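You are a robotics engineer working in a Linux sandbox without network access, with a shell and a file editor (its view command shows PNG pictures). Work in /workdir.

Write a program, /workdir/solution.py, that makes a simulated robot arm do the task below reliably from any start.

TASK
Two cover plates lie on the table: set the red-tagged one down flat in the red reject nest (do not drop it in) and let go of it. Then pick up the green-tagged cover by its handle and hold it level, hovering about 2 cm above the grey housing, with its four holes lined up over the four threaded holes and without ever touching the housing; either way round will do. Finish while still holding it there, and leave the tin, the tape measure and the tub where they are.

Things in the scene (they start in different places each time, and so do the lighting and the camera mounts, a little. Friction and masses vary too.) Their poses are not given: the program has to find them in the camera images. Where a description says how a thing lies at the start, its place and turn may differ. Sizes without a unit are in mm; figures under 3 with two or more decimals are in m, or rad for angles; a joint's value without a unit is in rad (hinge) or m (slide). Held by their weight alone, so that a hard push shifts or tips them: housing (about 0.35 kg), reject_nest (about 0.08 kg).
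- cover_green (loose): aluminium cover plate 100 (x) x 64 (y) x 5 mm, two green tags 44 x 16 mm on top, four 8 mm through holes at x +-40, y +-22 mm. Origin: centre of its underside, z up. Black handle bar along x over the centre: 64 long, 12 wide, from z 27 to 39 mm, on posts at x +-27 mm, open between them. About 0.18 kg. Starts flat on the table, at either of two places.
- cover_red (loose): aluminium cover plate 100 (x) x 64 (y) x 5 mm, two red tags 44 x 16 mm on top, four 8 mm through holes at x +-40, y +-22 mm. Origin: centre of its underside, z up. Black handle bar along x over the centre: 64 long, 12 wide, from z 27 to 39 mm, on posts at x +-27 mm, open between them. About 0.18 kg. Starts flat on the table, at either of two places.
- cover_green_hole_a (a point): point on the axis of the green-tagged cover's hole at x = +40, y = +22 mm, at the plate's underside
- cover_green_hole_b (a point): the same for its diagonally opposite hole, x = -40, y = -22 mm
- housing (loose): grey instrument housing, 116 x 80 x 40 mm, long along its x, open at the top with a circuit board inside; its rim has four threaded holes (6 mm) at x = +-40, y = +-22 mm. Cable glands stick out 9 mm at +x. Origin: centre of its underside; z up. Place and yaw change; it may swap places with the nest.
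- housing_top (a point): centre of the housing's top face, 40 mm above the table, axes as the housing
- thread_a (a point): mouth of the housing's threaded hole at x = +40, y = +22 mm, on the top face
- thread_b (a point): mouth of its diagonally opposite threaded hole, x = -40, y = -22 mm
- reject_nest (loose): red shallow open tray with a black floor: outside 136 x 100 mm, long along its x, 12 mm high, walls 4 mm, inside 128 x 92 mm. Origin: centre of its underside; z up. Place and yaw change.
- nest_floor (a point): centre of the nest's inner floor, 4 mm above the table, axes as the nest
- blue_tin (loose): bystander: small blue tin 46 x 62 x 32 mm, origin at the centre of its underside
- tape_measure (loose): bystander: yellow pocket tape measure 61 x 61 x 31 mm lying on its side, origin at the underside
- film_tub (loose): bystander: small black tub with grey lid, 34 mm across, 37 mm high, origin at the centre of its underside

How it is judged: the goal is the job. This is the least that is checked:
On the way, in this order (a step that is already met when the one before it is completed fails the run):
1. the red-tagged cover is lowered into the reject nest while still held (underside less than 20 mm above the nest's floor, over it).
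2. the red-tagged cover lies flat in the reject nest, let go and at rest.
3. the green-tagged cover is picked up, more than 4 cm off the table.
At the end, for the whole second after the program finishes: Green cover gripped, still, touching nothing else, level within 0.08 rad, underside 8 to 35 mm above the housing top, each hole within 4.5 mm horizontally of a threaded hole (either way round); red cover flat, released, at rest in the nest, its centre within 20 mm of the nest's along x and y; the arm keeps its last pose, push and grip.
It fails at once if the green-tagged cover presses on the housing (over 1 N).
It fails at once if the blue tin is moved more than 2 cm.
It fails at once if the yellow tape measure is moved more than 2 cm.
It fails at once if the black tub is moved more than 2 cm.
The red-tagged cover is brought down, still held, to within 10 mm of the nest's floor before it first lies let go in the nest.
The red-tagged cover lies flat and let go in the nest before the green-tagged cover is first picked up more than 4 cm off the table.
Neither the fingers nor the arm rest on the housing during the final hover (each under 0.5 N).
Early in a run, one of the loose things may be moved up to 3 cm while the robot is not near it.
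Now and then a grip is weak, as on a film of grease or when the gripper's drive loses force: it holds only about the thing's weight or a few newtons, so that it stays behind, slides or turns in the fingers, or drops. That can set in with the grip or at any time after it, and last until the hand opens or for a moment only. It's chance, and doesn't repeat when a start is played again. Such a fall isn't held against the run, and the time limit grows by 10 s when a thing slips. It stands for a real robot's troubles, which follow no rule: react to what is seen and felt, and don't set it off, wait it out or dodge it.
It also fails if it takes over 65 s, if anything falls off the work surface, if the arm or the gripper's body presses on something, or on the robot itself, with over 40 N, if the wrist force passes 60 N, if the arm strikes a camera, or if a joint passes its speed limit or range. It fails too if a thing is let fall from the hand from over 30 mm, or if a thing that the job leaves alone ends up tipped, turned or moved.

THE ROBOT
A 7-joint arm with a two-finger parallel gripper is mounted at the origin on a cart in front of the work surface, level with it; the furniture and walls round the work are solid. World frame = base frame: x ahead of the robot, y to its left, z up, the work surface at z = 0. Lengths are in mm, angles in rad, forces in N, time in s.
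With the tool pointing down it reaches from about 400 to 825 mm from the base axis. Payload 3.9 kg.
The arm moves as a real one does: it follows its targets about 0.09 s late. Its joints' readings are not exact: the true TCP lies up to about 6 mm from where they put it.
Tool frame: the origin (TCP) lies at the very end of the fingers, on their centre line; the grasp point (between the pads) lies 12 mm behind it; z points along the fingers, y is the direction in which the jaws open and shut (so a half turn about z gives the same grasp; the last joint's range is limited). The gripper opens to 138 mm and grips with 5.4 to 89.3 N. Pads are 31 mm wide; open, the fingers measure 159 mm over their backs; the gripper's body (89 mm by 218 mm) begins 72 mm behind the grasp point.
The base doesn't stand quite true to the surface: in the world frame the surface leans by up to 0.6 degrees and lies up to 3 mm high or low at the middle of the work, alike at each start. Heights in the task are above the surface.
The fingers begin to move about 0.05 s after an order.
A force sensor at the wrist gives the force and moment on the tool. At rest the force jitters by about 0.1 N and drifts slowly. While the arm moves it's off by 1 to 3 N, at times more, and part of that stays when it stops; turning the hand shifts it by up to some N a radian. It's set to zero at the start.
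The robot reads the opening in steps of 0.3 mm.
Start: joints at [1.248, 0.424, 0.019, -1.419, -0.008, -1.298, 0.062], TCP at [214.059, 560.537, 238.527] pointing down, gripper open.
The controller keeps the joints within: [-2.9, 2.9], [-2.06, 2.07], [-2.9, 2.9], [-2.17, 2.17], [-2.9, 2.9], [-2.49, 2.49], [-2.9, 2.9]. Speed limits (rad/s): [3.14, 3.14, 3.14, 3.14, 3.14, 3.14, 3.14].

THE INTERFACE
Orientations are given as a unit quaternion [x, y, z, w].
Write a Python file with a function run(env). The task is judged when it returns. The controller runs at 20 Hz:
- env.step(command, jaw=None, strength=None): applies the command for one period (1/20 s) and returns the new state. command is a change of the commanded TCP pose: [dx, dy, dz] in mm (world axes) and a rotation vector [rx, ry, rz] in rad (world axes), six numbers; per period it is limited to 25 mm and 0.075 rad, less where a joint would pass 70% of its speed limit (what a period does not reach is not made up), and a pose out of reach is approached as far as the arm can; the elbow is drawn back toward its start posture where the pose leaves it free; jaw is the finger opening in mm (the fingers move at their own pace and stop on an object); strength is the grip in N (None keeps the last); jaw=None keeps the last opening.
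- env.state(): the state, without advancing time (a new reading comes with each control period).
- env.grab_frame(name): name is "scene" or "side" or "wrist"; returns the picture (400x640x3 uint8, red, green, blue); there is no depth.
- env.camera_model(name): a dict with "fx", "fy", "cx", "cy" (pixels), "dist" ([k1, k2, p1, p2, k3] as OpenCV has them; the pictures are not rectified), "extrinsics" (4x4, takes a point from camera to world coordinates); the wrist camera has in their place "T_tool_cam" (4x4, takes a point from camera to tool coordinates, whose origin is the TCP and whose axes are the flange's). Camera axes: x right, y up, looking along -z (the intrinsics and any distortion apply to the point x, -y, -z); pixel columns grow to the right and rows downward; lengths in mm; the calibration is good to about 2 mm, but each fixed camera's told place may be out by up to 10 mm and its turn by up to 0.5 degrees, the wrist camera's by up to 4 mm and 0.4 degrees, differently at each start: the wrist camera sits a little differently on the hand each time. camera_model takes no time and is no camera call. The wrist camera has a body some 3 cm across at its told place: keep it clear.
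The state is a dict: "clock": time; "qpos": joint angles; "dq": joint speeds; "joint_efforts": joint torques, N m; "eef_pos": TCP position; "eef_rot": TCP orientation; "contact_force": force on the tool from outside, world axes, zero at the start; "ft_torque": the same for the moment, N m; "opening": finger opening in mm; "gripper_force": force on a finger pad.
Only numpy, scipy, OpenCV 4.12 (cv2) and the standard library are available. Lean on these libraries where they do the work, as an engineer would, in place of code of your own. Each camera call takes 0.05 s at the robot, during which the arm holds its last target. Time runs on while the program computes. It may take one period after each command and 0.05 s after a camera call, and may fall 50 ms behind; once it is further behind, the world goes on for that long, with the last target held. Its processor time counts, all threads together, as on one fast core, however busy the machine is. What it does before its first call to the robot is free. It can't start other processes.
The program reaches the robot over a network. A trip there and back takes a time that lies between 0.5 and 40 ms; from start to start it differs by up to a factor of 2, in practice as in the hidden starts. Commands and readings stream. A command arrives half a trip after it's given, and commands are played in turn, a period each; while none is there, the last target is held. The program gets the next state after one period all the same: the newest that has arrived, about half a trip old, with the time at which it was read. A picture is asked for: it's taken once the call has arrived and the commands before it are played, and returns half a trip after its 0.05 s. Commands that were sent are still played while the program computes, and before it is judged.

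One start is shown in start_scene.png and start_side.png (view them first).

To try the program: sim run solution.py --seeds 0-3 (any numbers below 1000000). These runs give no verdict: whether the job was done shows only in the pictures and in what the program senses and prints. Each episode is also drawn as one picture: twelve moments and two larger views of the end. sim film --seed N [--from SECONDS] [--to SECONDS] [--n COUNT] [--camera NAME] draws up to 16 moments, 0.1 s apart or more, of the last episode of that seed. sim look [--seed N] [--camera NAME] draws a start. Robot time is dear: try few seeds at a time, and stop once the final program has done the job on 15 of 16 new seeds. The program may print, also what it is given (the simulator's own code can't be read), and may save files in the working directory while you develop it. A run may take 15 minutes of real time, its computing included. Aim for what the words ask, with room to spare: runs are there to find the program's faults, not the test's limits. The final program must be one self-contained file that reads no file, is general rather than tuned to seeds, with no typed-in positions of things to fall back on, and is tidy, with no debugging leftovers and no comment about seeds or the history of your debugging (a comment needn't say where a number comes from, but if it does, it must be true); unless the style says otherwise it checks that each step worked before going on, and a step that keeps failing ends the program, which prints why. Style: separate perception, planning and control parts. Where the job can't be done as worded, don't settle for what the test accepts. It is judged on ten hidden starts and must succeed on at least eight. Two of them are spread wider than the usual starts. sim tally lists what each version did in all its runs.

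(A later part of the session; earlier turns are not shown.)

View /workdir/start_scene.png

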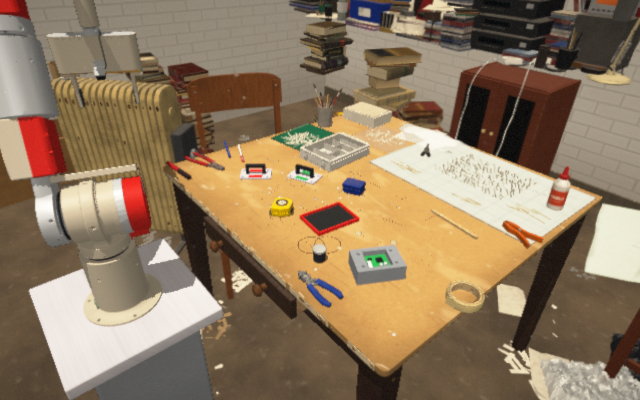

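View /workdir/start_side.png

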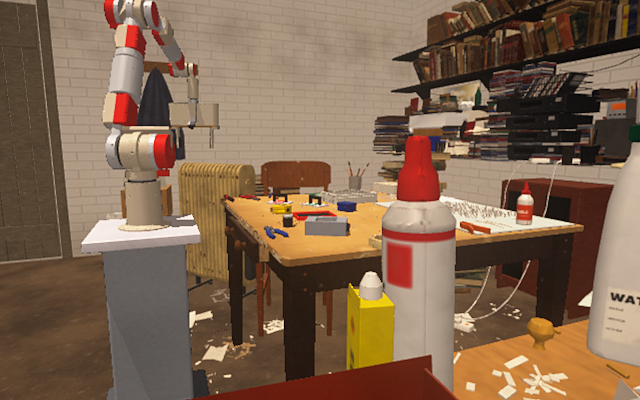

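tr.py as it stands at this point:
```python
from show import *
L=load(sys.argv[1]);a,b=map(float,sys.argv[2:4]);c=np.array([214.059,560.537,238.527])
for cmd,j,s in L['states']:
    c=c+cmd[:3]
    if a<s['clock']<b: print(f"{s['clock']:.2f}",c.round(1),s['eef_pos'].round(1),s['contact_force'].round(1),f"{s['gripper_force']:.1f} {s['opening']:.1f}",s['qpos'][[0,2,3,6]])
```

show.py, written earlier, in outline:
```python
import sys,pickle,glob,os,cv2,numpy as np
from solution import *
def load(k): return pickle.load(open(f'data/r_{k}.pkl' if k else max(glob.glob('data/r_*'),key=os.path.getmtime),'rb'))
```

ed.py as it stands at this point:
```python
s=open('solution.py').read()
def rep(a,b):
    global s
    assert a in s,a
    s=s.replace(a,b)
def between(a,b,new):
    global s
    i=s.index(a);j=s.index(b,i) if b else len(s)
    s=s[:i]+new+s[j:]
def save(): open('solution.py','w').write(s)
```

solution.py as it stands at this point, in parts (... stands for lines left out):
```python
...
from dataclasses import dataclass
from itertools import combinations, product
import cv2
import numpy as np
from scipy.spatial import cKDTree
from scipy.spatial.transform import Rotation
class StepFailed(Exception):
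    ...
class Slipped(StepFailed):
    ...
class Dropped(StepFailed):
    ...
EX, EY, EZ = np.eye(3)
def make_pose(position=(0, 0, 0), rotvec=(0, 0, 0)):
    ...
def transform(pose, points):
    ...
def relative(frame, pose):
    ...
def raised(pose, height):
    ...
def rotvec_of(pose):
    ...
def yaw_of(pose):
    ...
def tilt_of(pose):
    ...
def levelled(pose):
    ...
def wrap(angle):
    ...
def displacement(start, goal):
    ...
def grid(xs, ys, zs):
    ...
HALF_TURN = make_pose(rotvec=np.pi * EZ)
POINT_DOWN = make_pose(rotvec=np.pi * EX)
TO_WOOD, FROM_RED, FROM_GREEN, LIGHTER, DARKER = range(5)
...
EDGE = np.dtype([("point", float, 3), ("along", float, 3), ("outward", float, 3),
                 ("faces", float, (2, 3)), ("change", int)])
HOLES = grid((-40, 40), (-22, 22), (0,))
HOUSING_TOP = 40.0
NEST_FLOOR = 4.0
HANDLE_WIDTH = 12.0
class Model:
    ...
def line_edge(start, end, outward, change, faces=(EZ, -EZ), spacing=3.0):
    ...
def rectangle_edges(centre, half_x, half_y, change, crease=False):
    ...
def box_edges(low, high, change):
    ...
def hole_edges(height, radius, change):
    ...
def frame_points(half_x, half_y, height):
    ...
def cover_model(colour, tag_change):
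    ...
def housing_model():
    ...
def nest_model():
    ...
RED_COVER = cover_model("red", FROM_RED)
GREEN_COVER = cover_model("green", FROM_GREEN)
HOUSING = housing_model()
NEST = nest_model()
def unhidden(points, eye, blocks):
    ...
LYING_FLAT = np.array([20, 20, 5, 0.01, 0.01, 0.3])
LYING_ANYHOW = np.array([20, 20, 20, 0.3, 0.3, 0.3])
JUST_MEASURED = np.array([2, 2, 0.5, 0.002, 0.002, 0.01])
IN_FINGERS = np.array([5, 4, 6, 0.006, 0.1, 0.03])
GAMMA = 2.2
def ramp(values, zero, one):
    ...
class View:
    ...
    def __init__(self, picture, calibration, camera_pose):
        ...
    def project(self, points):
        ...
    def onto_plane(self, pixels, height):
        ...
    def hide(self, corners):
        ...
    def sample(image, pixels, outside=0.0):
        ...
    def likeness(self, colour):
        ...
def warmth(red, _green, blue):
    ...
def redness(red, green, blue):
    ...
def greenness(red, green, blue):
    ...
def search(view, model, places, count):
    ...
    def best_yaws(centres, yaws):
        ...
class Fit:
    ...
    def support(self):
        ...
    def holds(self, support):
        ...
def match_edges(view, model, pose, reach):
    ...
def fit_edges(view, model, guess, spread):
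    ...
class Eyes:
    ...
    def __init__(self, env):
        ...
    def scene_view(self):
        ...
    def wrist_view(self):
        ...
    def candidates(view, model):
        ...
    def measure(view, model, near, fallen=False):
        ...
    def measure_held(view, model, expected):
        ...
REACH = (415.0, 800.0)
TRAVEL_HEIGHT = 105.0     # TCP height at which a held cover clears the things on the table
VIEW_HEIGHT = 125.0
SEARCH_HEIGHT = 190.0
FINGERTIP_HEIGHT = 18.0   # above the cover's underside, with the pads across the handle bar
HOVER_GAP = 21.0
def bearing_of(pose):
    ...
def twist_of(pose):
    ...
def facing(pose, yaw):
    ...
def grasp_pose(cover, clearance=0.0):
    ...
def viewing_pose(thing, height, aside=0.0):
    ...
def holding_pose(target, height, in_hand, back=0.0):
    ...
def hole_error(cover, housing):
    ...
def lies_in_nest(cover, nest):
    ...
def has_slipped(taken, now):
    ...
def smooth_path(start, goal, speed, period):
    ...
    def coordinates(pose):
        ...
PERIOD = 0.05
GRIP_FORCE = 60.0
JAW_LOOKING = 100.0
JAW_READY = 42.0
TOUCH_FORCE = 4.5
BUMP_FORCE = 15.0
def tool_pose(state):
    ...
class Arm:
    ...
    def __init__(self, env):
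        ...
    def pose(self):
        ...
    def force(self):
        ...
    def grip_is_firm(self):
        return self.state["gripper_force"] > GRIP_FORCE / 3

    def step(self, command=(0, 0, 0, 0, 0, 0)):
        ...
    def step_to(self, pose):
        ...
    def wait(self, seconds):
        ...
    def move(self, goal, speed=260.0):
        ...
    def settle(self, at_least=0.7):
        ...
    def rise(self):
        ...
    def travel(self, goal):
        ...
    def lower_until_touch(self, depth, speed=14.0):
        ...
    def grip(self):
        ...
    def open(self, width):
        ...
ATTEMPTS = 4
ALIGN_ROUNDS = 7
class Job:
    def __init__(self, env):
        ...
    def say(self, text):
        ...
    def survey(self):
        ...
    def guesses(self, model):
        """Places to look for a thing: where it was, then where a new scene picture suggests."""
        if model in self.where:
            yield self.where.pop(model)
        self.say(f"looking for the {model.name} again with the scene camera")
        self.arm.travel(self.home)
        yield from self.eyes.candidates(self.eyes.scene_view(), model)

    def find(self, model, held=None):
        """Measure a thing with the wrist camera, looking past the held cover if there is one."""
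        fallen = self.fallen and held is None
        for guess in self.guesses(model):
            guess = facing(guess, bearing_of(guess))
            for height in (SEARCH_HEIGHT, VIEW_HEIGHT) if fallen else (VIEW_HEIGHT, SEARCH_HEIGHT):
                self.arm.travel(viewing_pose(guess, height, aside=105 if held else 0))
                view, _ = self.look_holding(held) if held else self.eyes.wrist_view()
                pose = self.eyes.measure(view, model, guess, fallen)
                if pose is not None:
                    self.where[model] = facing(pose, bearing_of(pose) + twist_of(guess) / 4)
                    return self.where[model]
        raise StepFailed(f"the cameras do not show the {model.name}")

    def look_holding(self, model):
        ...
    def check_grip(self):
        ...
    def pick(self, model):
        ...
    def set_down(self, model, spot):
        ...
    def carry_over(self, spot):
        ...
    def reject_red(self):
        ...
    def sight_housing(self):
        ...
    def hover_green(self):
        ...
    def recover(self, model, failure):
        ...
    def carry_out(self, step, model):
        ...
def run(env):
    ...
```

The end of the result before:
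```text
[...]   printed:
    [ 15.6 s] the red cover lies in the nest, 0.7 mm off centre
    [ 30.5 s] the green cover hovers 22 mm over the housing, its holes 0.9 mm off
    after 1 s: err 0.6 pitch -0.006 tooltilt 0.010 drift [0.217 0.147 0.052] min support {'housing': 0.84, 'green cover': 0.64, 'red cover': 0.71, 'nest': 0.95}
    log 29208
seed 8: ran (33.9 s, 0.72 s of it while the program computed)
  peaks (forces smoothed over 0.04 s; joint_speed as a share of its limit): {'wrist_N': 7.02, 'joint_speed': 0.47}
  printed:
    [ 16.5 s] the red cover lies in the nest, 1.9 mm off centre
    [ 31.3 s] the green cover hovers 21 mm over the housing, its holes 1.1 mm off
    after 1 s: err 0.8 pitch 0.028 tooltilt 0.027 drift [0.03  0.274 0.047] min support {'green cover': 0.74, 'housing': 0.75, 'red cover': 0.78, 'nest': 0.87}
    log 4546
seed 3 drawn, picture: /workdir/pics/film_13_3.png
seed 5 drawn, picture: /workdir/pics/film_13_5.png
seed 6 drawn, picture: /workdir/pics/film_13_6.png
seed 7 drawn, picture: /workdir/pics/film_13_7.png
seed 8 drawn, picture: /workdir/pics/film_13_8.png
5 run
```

```bash
cd /workdir; python3 tr.py 91004 9.9 11.3; python3 show.py 91004 | cut -c1-150
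cat > ext.py <<'E'
from show import *
I=[]
for k in sys.argv[1:]:
    L=load(k);n=len(L['frames'])
    if L['frames'][-1][0]!='side': continue
    H=[f for f in L['fits'] if f[1]=='housing'][-1][4];C=[f for f in L['fits'] if f[1]=='green cover'][-1][4]
    row=[]
    for i,w in((n-3,120),(n-2,45),(n-1,40)):
        v=mkview(L,i);c=v.project(transform(H,np.array([0,0,50.])))
        row.append(cv2.resize(cv2.getRectSubPix(v.rgb[...,::-1].astype(np.uint8),(2*w,2*w),(float(c[0]),float(c[1]-(50 if w==120 else 0)))),(320,320),interpolation=cv2.INTER_CUBIC))
    I.append(np.hstack(row))
if len(I)%2:I.append(I[0]*0)
cv2.imwrite('t.png',np.vstack([np.hstack(I[k:k+2]) for k in range(0,len(I),2)]))
E
python3 ext.py 29894 91004 92052 29208 4546
```

View /workdir/pics/film_13_5.png

View /workdir/t.png

```text
9.95 [621.6 150.  124.3] [620.2 154.4 128. ] [-0.2 -0.2 -2.5] 60.0 11.7 [ 0.489 -0.327 -1.398  0.504]
10.00 [622.  149.3 124.5] [620.7 153.5 128.3] [ 0.2 -0.2 -1.8] 60.0 11.7 [ 0.487 -0.327 -1.397  0.528]
10.05 [622.3 148.7 124.6] [621.2 152.3 128.6] [ 0.2 -0.2 -1.2] 60.0 11.7 [ 0.485 -0.327 -1.396  0.549]
10.10 [622.6 148.2 124.8] [621.7 150.8 128.8] [ 0.5  0.1 -1.4] 60.0 11.7 [ 0.482 -0.327 -1.395  0.568]
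10.15 [622.8 147.8 124.9] [622.1 149.3 128.9] [ 0.8 -0.5 -1.7] 60.0 11.7 [ 0.48  -0.327 -1.395  0.584]
10.20 [623.  147.5 124.9] [622.4 147.8 128.7] [ 0.9 -0.3 -2.1] 60.0 11.7 [ 0.477 -0.324 -1.395  0.598]
10.25 [623.1 147.3 125. ] [622.6 146.9 128.2] [ 0.7 -1.3 -2.8] 60.0 11.7 [ 0.473 -0.32  -1.395  0.61 ]
10.30 [623.2 147.1 125. ] [622.9 146.5 127.7] [ 0.5 -0.5 -2.9] 60.0 11.7 [ 0.47  -0.316 -1.395  0.619]
10.35 [623.2 147.  125.1] [623.1 146.2 127.3] [ 0.6 -0.3 -2. ] 60.0 11.7 [ 0.466 -0.311 -1.395  0.627]
10.40 [623.3 147.  125.1] [623.2 146.3 126.6] [ 0.4 -0.6 -2.2] 35.3 11.7 [ 0.463 -0.305 -1.395  0.633]
10.45 [623.3 146.9 125.1] [623.3 146.7 126. ] [ 0.3  0.  -2.2] 21.4 12.0 [ 0.46  -0.299 -1.395  0.638]
10.50 [623.3 146.9 125.1] [623.7 147.  125.4] [ 0.6  0.1 -2. ] 20.2 12.0 [ 0.457 -0.293 -1.395  0.642]
10.55 [623.3 146.9 125.1] [624.3 147.5 124.8] [ 0.6 -0.2 -2.3] 20.1 12.0 [ 0.455 -0.287 -1.395  0.646]
10.60 [623.3 146.9 125.1] [624.8 147.9 124.3] [ 0.6 -0.3 -2.3] 20.1 12.0 [ 0.452 -0.282 -1.395  0.649]
10.65 [623.3 146.9 125.1] [625.2 148.4 124. ] [ 0.8  0.1 -2.7] 20.1 12.0 [ 0.449 -0.276 -1.395  0.651]
10.70 [623.3 146.9 125.1] [625.5 148.8 124. ] [ 0.7 -0.6 -2.2] 20.1 12.0 [ 0.447 -0.27  -1.397  0.654]
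10.75 [623.3 146.9 125.1] [625.2 148.9 124.1] [ 1.2  0.1 -2.3] 20.1 12.0 [ 0.444 -0.265 -1.399  0.657]
10.80 [623.3 146.9 125.1] [624.7 148.4 124.2] [ 1.1 -0.3 -2.3] 20.1 12.0 [ 0.44  -0.259 -1.401  0.66 ]
10.85 [623.3 146.9 125.1] [624.3 147.9 124.4] [ 0.8 -0.5 -2.2] 20.0 12.0 [ 0.437 -0.254 -1.403  0.662]
10.90 [623.3 146.9 125.1] [624.  147.5 124.7] [ 0.3 -0.6 -2.1] 20.0 11.7 [ 0.434 -0.249 -1.405  0.665]
10.95 [623.3 146.9 125.1] [624.1 147.4 125. ] [ 0.8 -0.4 -0. ] 0.0 7.2 [ 0.431 -0.244 -1.406  0.667]
11.00 [623.3 146.9 125.1] [624.2 147.3 125.7] [ 0.9 -0.4  0.4] 0.0 2.5 [ 0.428 -0.24  -1.407  0.67 ]
11.05 [623.3 146.9 125.1] [624.2 147.2 125.9] [ 1.  -0.4  0.3] 0.0 0.9 [ 0.425 -0.235 -1.408  0.672]
11.10 [623.3 146.9 125.1] [623.9 147.1 125.8] [ 0.9 -0.3 -0.3] 0.0 5.0 [ 0.422 -0.23  -1.409  0.674]
11.15 [623.3 146.9 125.1] [623.7 147.1 125.7] [ 0.9 -0.4 -0.4] 0.0 15.4 [ 0.419 -0.225 -1.41   0.677]
11.20 [623.3 146.9 125.1] [623.6 147.1 125.6] [ 0.9 -0.4 -0.3] 0.0 28.0 [ 0.417 -0.221 -1.412  0.679]
11.25 [623.3 146.9 125.1] [623.5 147.1 125.5] [ 0.8 -0.4 -0.2] 0.0 37.2 [ 0.414 -0.216 -1.413  0.681]
1 3.5 red cover 386/433 world [572.9 226.1  -0.7] yaw 1.710 tilt 0.005 hand [  41.9   -8.  -132.5] [0.012 0.008 0.023] grip 0 99.9
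1 3.5 red cover 88/417 world [533.5 221.2   0.5] yaw 1.689 tilt 0.001 hand [  41.5   31.7 -131.2] [0.006 0.008 0.002] grip 0 99.9
2 5.9 red cover 192/258 world [574.2 227.   -0.6] yaw 1.699 tilt 0.008 hand [  5.3  -0.8 -18.2] [ 0.001  0.003 -0.001] grip 60 11.7
3 6.5 red cover 196/259 world [571.9 226.5   7.8] yaw 1.701 tilt 0.014 hand [  5.3  -0.8 -18.2] [ 0.003  0.005 -0.002] grip 60 11.7
4 13.5 red cover 326/430 world [611.2 151.1   0.5] yaw 2.876 tilt 0.010 hand [  28.9  -15.1 -189.7] [-0.009 -0.01  -2.896] grip 0 99.9
4 13.5 red cover 28/337 world [636.3  14.7 -25.4] yaw 2.851 tilt 0.622 hand [ 117.5 -121.7 -215.6] [ 0.061 -0.897 -2.781] grip 0 99.9
4 13.5 red cover 326/430 world [611.2 151.1   0.6] yaw 2.875 tilt 0.009 hand [  28.9  -15.1 -189.6] [-0.007 -0.01  -2.897] grip 0 99.9
4 13.5 red cover 28/260 world [620.9  -8.4  13.7] yaw 2.678 tilt 0.293 hand [ 115.3 -149.5 -176.5] [-0.043  0.45  -3.064] grip 0 99.9
4 13.5 red cover 326/430 world [611.2 151.1   0.8] yaw 2.875 tilt 0.008 hand [  28.9  -15.1 -189.5] [-0.006 -0.01  -2.896] grip 0 99.9
4 13.5 red cover 52/270 world [618.6   7.9  41.6] yaw 2.666 tilt 0.309 hand [ 105.3 -136.4 -148.6] [-0.085  0.472 -3.077] grip 0 99.9
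4 13.5 red cover 322/426 world [611.2 151.1   0.5] yaw 2.876 tilt 0.010 hand [  28.9  -15.1 -189.7] [-0.009 -0.01  -2.896] grip 0 99.9
5 16.8 red cover 172/241 world [611.1 150.4  -1.1] yaw -0.273 tilt 0.013 hand [ -0.7  -1.  -19.4] [ 0.001  0.007 -0.007] grip 60 11.7
6 17.4 red cover 172/241 world [607.5 149.6   7.5] yaw -0.273 tilt 0.019 hand [ -0.6  -1.  -19.4] [ 0.003  0.005 -0.007] grip 60 11.7
8 26.1 red cover 192/240 world [629.5 140.5 105.6] yaw -0.451 tilt 0.011 hand [ -0.5  -1.  -19.4] [ 0.004  0.01  -0.008] grip 60 11.7
8 26.1 nest 140/164 world [624.5   2.   -2.4] yaw 2.689 tilt 0.006 hand [  54.2 -128.3 -127.4] [ 0.004 -0.007  3.132] grip 60 11.7
8 26.1 nest 61/113 world [657.3 -16.   -6.2] yaw 2.694 tilt 0.002 hand [  91.6 -130.5 -131.2] [-0.001 -0.002  3.136] grip 60 11.7
9 31.2 red cover 384/435 world [625.    0.6   3.7] yaw -0.449 tilt 0.021 hand [  47.   -16.8 -121.5] [-0.007 -0.021  0.002] grip 0 99.9
9 31.2 nest 156/156 world [623.7   3.3  -2.9] yaw 2.688 tilt 0.001 hand [  44.6  -15.  -128. ] [-0.002  0.002  3.139] grip 0 99.9
9 31.2 nest 79/152 world [583.7  22.8  -3.3] yaw 2.688 tilt 0.000 hand [   0.2  -14.9 -128.5] [-0.003  0.     3.139] grip 0 99.9
10 35.2 green cover 382/435 world [459.9 228.5  -0.3] yaw 1.705 tilt 0.004 hand [  42.1  -14.6 -125.3] [ 0.003  0.    -0.015] grip 0 99.9
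10 35.2 green cover 89/417 world [421.  222.9   0.6] yaw 1.723 tilt 0.000 hand [  42.4   24.7 -124.3] [-0.    -0.001  0.003] grip 0 99.9
11 37.7 green cover 176/241 world [459.6 228.1  -0.3] yaw 1.703 tilt 0.006 hand [  0.1  -0.8 -17.3] [ 0.001 -0.    -0.002] grip 60 11.7
12 38.2 green cover 177/241 world [461.1 228.9  10.9] yaw 1.702 tilt 0.008 hand [  0.1  -0.9 -17.2] [ 0.002  0.005 -0.003] grip 60 11.7
13 43.1 green cover 177/241 world [ 545.1 -192.   107.8] yaw -0.228 tilt 0.003 hand [  0.2  -1.  -17.2] [ 0.003  0.001 -0.003] grip 60 11.7
13 43.1 housing 278/318 world [ 567.  -317.4   -3.3] yaw 2.929 tilt 0.005 hand [  49.5 -118.3 -128.4] [-0.008 -0.002 -3.129] grip 60 11.7
13 43.1 housing 19/290 world [ 597.8 -342.2   -1. ] yaw 1.681 tilt 0.000 hand [  85.1 -135.6 -126.1] [-0.    -0.     1.906] grip 60 11.7
14 45.5 green cover 159/242 world [ 543.4 -311.6   78.8] yaw -0.212 tilt 0.006 hand [  0.4  -0.9 -17.2] [ 0.003 -0.005 -0.003] grip 60 11.7
14 45.5 housing 89/106 world [ 566.8 -316.3   -3.3] yaw -0.212 tilt 0.005 hand [ 24.2  -0.5 -99.4] [ 0.001  0.006 -0.004] grip 60 11.7
15 47.4 green cover 151/241 world [ 568.5 -317.2   56.8] yaw -0.214 tilt 0.004 hand [  0.3  -1.  -17.3] [ 0.004  0.    -0.004] grip 60 11.7
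15 47.4 housing 106/118 world [ 566.7 -316.5   -3.3] yaw -0.212 tilt 0.006 hand [ -1.3  -0.3 -77.4] [ 0.003  0.002 -0.003] grip 60 11.7
16 48.7 green cover 160/242 world [ 565.9 -315.8   58.7] yaw -0.212 tilt 0.006 hand [  0.5  -0.9 -17.1] [ 0.004 -0.006 -0.004] grip 60 11.7
16 48.7 housing 108/120 world [ 566.6 -316.4   -3.3] yaw -0.212 tilt 0.006 hand [  1.3  -1.1 -79.1] [ 0.002  0.005 -0.004] grip 60 11.7
17 49.8 green cover 158/242 world [ 565.9 -315.8   58.7] yaw -0.212 tilt 0.006 hand [  0.5  -0.9 -17.1] [ 0.004 -0.006 -0.004] grip 60 11.7
17 49.8 housing 108/120 world [ 566.6 -316.4   -3.3] yaw -0.212 tilt 0.006 hand [  1.3  -1.1 -79.1] [ 0.002  0.006 -0.004] grip 60 11.7
```

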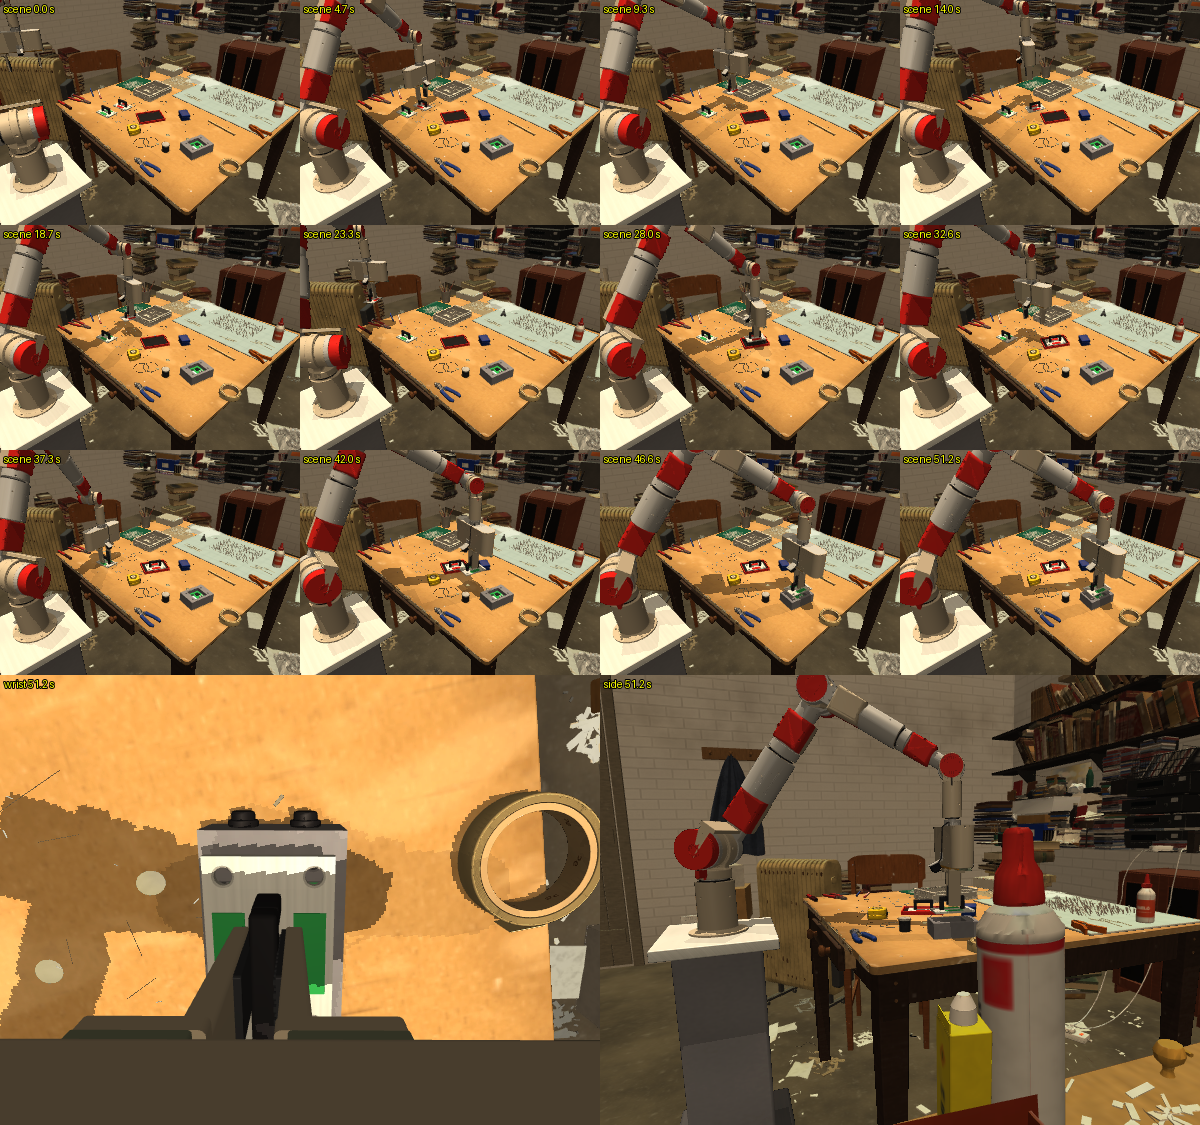

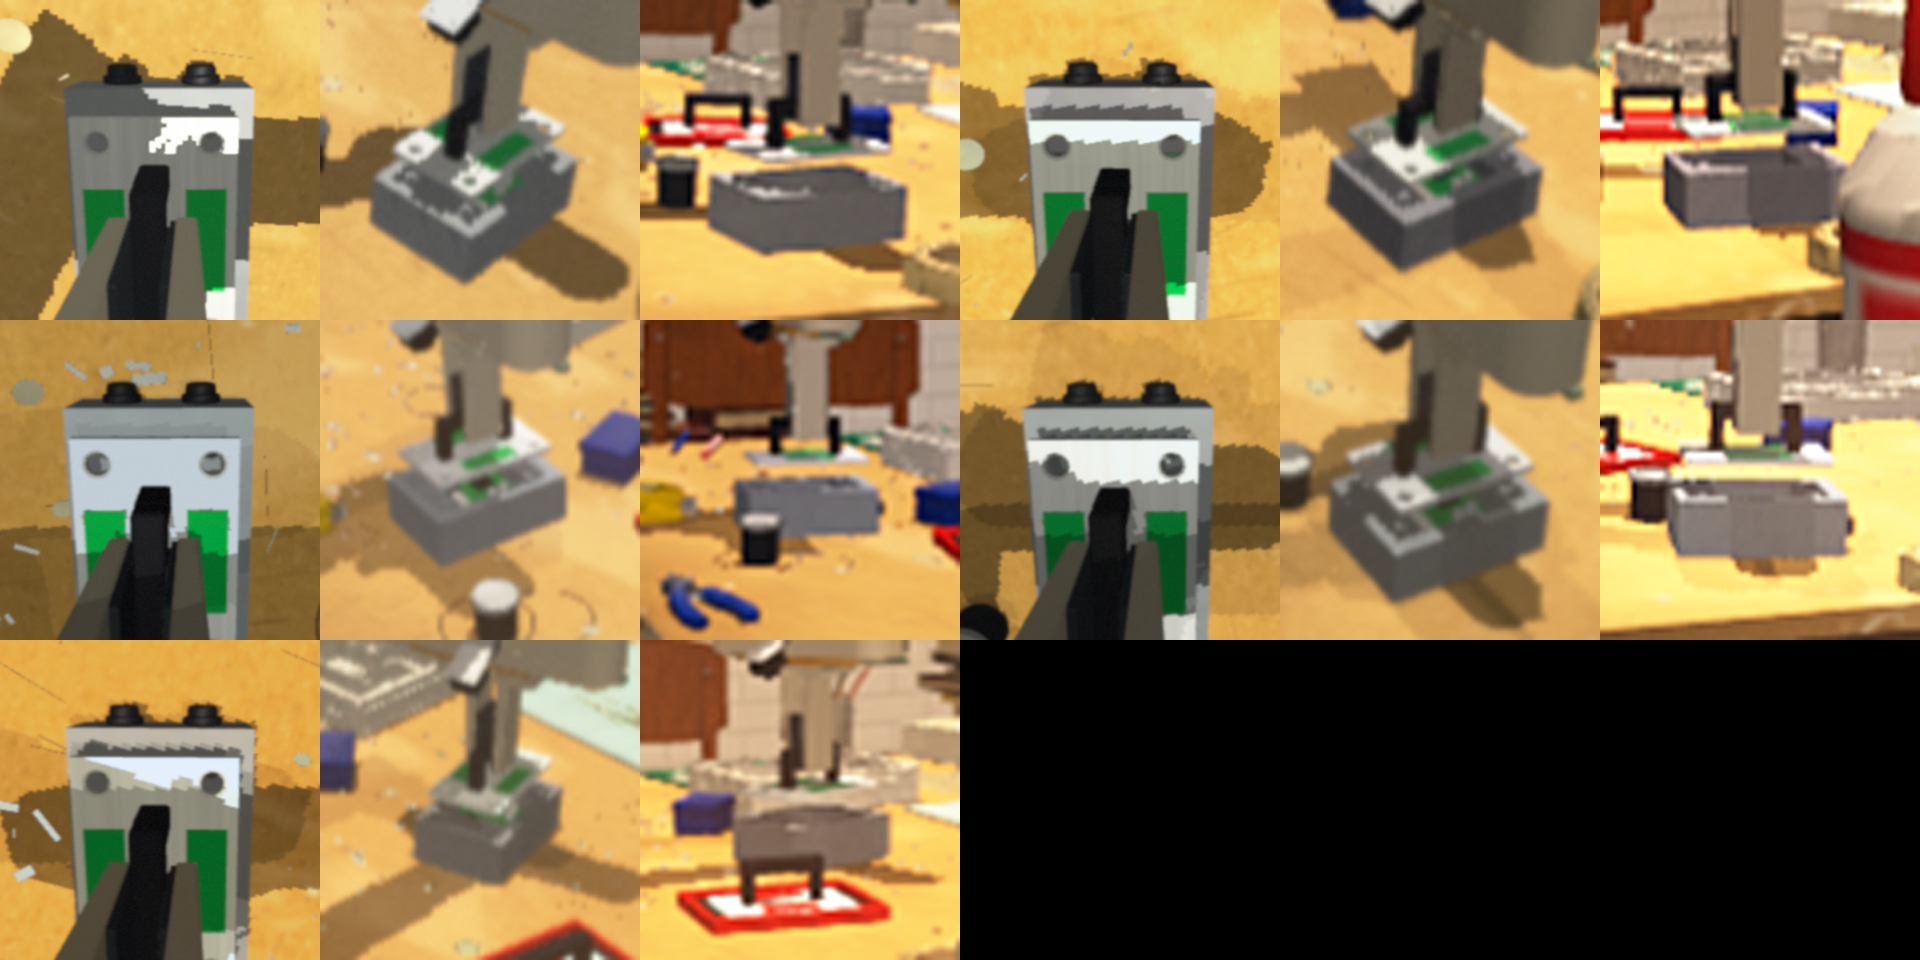

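```bash
cd /workdir; python3 - <<'E'
from ed import *
rep("yield self.where.pop(model)","yield self.where[model]")
rep("> GRIP_FORCE / 3","> 0.7 * GRIP_FORCE")
rep("""                    self.where[model] = facing(pose, bearing_of(pose) + twist""","""                    # Outwards, with a bias towards the way round that the hand already has.
                    self.where[model] = facing(pose, bearing_of(pose) + twist""")
save()
E
cat > inject.py <<'E'

_run2=run
def run(env):
    class F:
        grips=0;until=-1;done=False;last=100;weak=False
        def __getattr__(s,n): return getattr(env,n)
        def step(s,c,jaw=None,strength=None):
            st=env.state();z=st['eef_pos'][2]
            if jaw==0 and s.last>0: s.grips+=1;s.t=st['clock'];s.high=False
            if jaw>0:s.weak=False
            s.last=jaw
            if jaw==0 and not s.done:
                s.high|=z>120
                if s.high and s.grips==(1 if MODE=='rim' else 2) and z<{'rim':113,'housing':85,'weak':85}[MODE]:
                    s.done=True;print('inject',MODE,st['clock'])
                    if MODE=='weak':s.weak=True
                    else:s.until=st['clock']+.25
            st=env.step(c,jaw=20 if st['clock']<s.until else jaw,strength=8 if s.weak else strength)
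            return st
    _run2(F())
E
cat solution.py harness.py > dev.py; n=9; for m in rim housing weak; do (cat dev.py inject.py; echo "MODE='$m'") > inj.py; sim run inj.py --seeds $n; n=$((n+1)); done
cat > cross.py <<'E'
from show import *
for k in sys.argv[1:]:
    L=load(k);n=len(L['frames'])
    if L['frames'][-1][0]!='side': continue
    H=[f for f in L['fits'] if f[1]=='housing'][-1][4];C=[f for f in L['fits'] if f[1]=='green cover'][-1][4]
    v=mkview(L,n-2);sp=np.array([20,20,.01,1e-4,1e-4,1e-4]);sp2=np.arange(-40,41,8)
    g=H.copy();g[:2,3]=search(v,HOUSING,grid(H[0,3]+sp2,H[1,3]+sp2,(H[2,3],)),1)[0][:2,3] if 0 else H[:2,3]
    v0=mkview(L,0);g[:2,3]=Eyes.candidates(v0,HOUSING)[0][:2,3];g=fit_edges(v0,HOUSING,g,sp).pose
    c=fit_edges(v,GREEN_COVER,g@relative(H,C),np.array([3,3,.01,1e-4,1e-4,1e-4]))
    print(k,'wrist',relative(H,C)[:3,3].round(1),'scene',relative(g,c.pose)[:3,3].round(1),round(c.support,2))
E
python3 cross.py 29894 91004 92052 29208 4546
```

```text
seed 9: ran (44.45 s, 1.27 s of it while the program computed)
  peaks (forces smoothed over 0.04 s; joint_speed as a share of its limit): {'wrist_N': 10.94, 'joint_speed': 0.24}
  printed:
    [  6.2 s] the cover slipped out of the fingers
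    [ 14.3 s] the cover has moved in the fingers
    [ 28.6 s] the red cover lies in the nest, 2.6 mm off centre
    [ 41.9 s] the green cover hovers 21 mm over the housing, its holes 0.6 mm off
    after 1 s: err 1.1 pitch -0.007 tooltilt 0.011 drift [0.63  0.181 0.331] min support {'housing': 0.9, 'nest': 0.98, 'green cover': 0.66, 'red cover': 0.71}
    log 38234
seed 9 drawn, picture: /workdir/pics/film_14_9.png
1 run
seed 10: ran (52.82 s, 0.88 s of it while the program computed)
  peaks (forces smoothed over 0.04 s; joint_speed as a share of its limit): {'wrist_N': 9.19, 'joint_speed': 0.64}
  printed:
    [ 16.1 s] the red cover lies in the nest, 2.5 mm off centre
    inject housing 28.6583
    [ 29.9 s] the cover has moved in the fingers
    [ 50.2 s] the green cover hovers 22 mm over the housing, its holes 0.7 mm off
    after 1 s: err 0.7 pitch 0.004 tooltilt 0.009 drift [0.052 0.052 0.032] min support {'green cover': 0.67, 'nest': 0.85, 'red cover': 0.69, 'housing': 0.81}
    log 11325
seed 10 drawn, picture: /workdir/pics/film_15_10.png
1 run
seed 11: ran (45.74 s, 0.89 s of it while the program computed)
  peaks (forces smoothed over 0.04 s; joint_speed as a share of its limit): {'wrist_N': 8.89, 'joint_speed': 0.49}
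  printed:
    [ 15.1 s] the red cover lies in the nest, 1.3 mm off centre
    [ 24.5 s] the cover has moved in the fingers
    inject weak 26.4583
    [ 43.2 s] the green cover hovers 21 mm over the housing, its holes 0.5 mm off
    after 1 s: err 3.1 pitch -0.017 tooltilt 0.007 drift [0.261 1.679 0.07 ] min support {'green cover': 0.65, 'red cover': 0.7, 'nest': 0.99, 'housing': 0.88}
    log 13095
seed 11 drawn, picture: /workdir/pics/film_16_11.png
1 run
29894 wrist [ 0.   0.6 61.4] scene [-2.1 -0.1 61.4] 0.57
91004 wrist [-1.1  0.3 62. ] scene [-1.3  0.3 61.9] 0.6
92052 wrist [ 0.1  0.  61.7] scene [ 0.2  0.5 61.7] 0.55
29208 wrist [-0.6  0.2 62.3] scene [16.6 11.8 62.3] 0.6
4546 wrist [-0.8  0.3 61.4] scene [-2.2  0.6 61.4] 0.48
```

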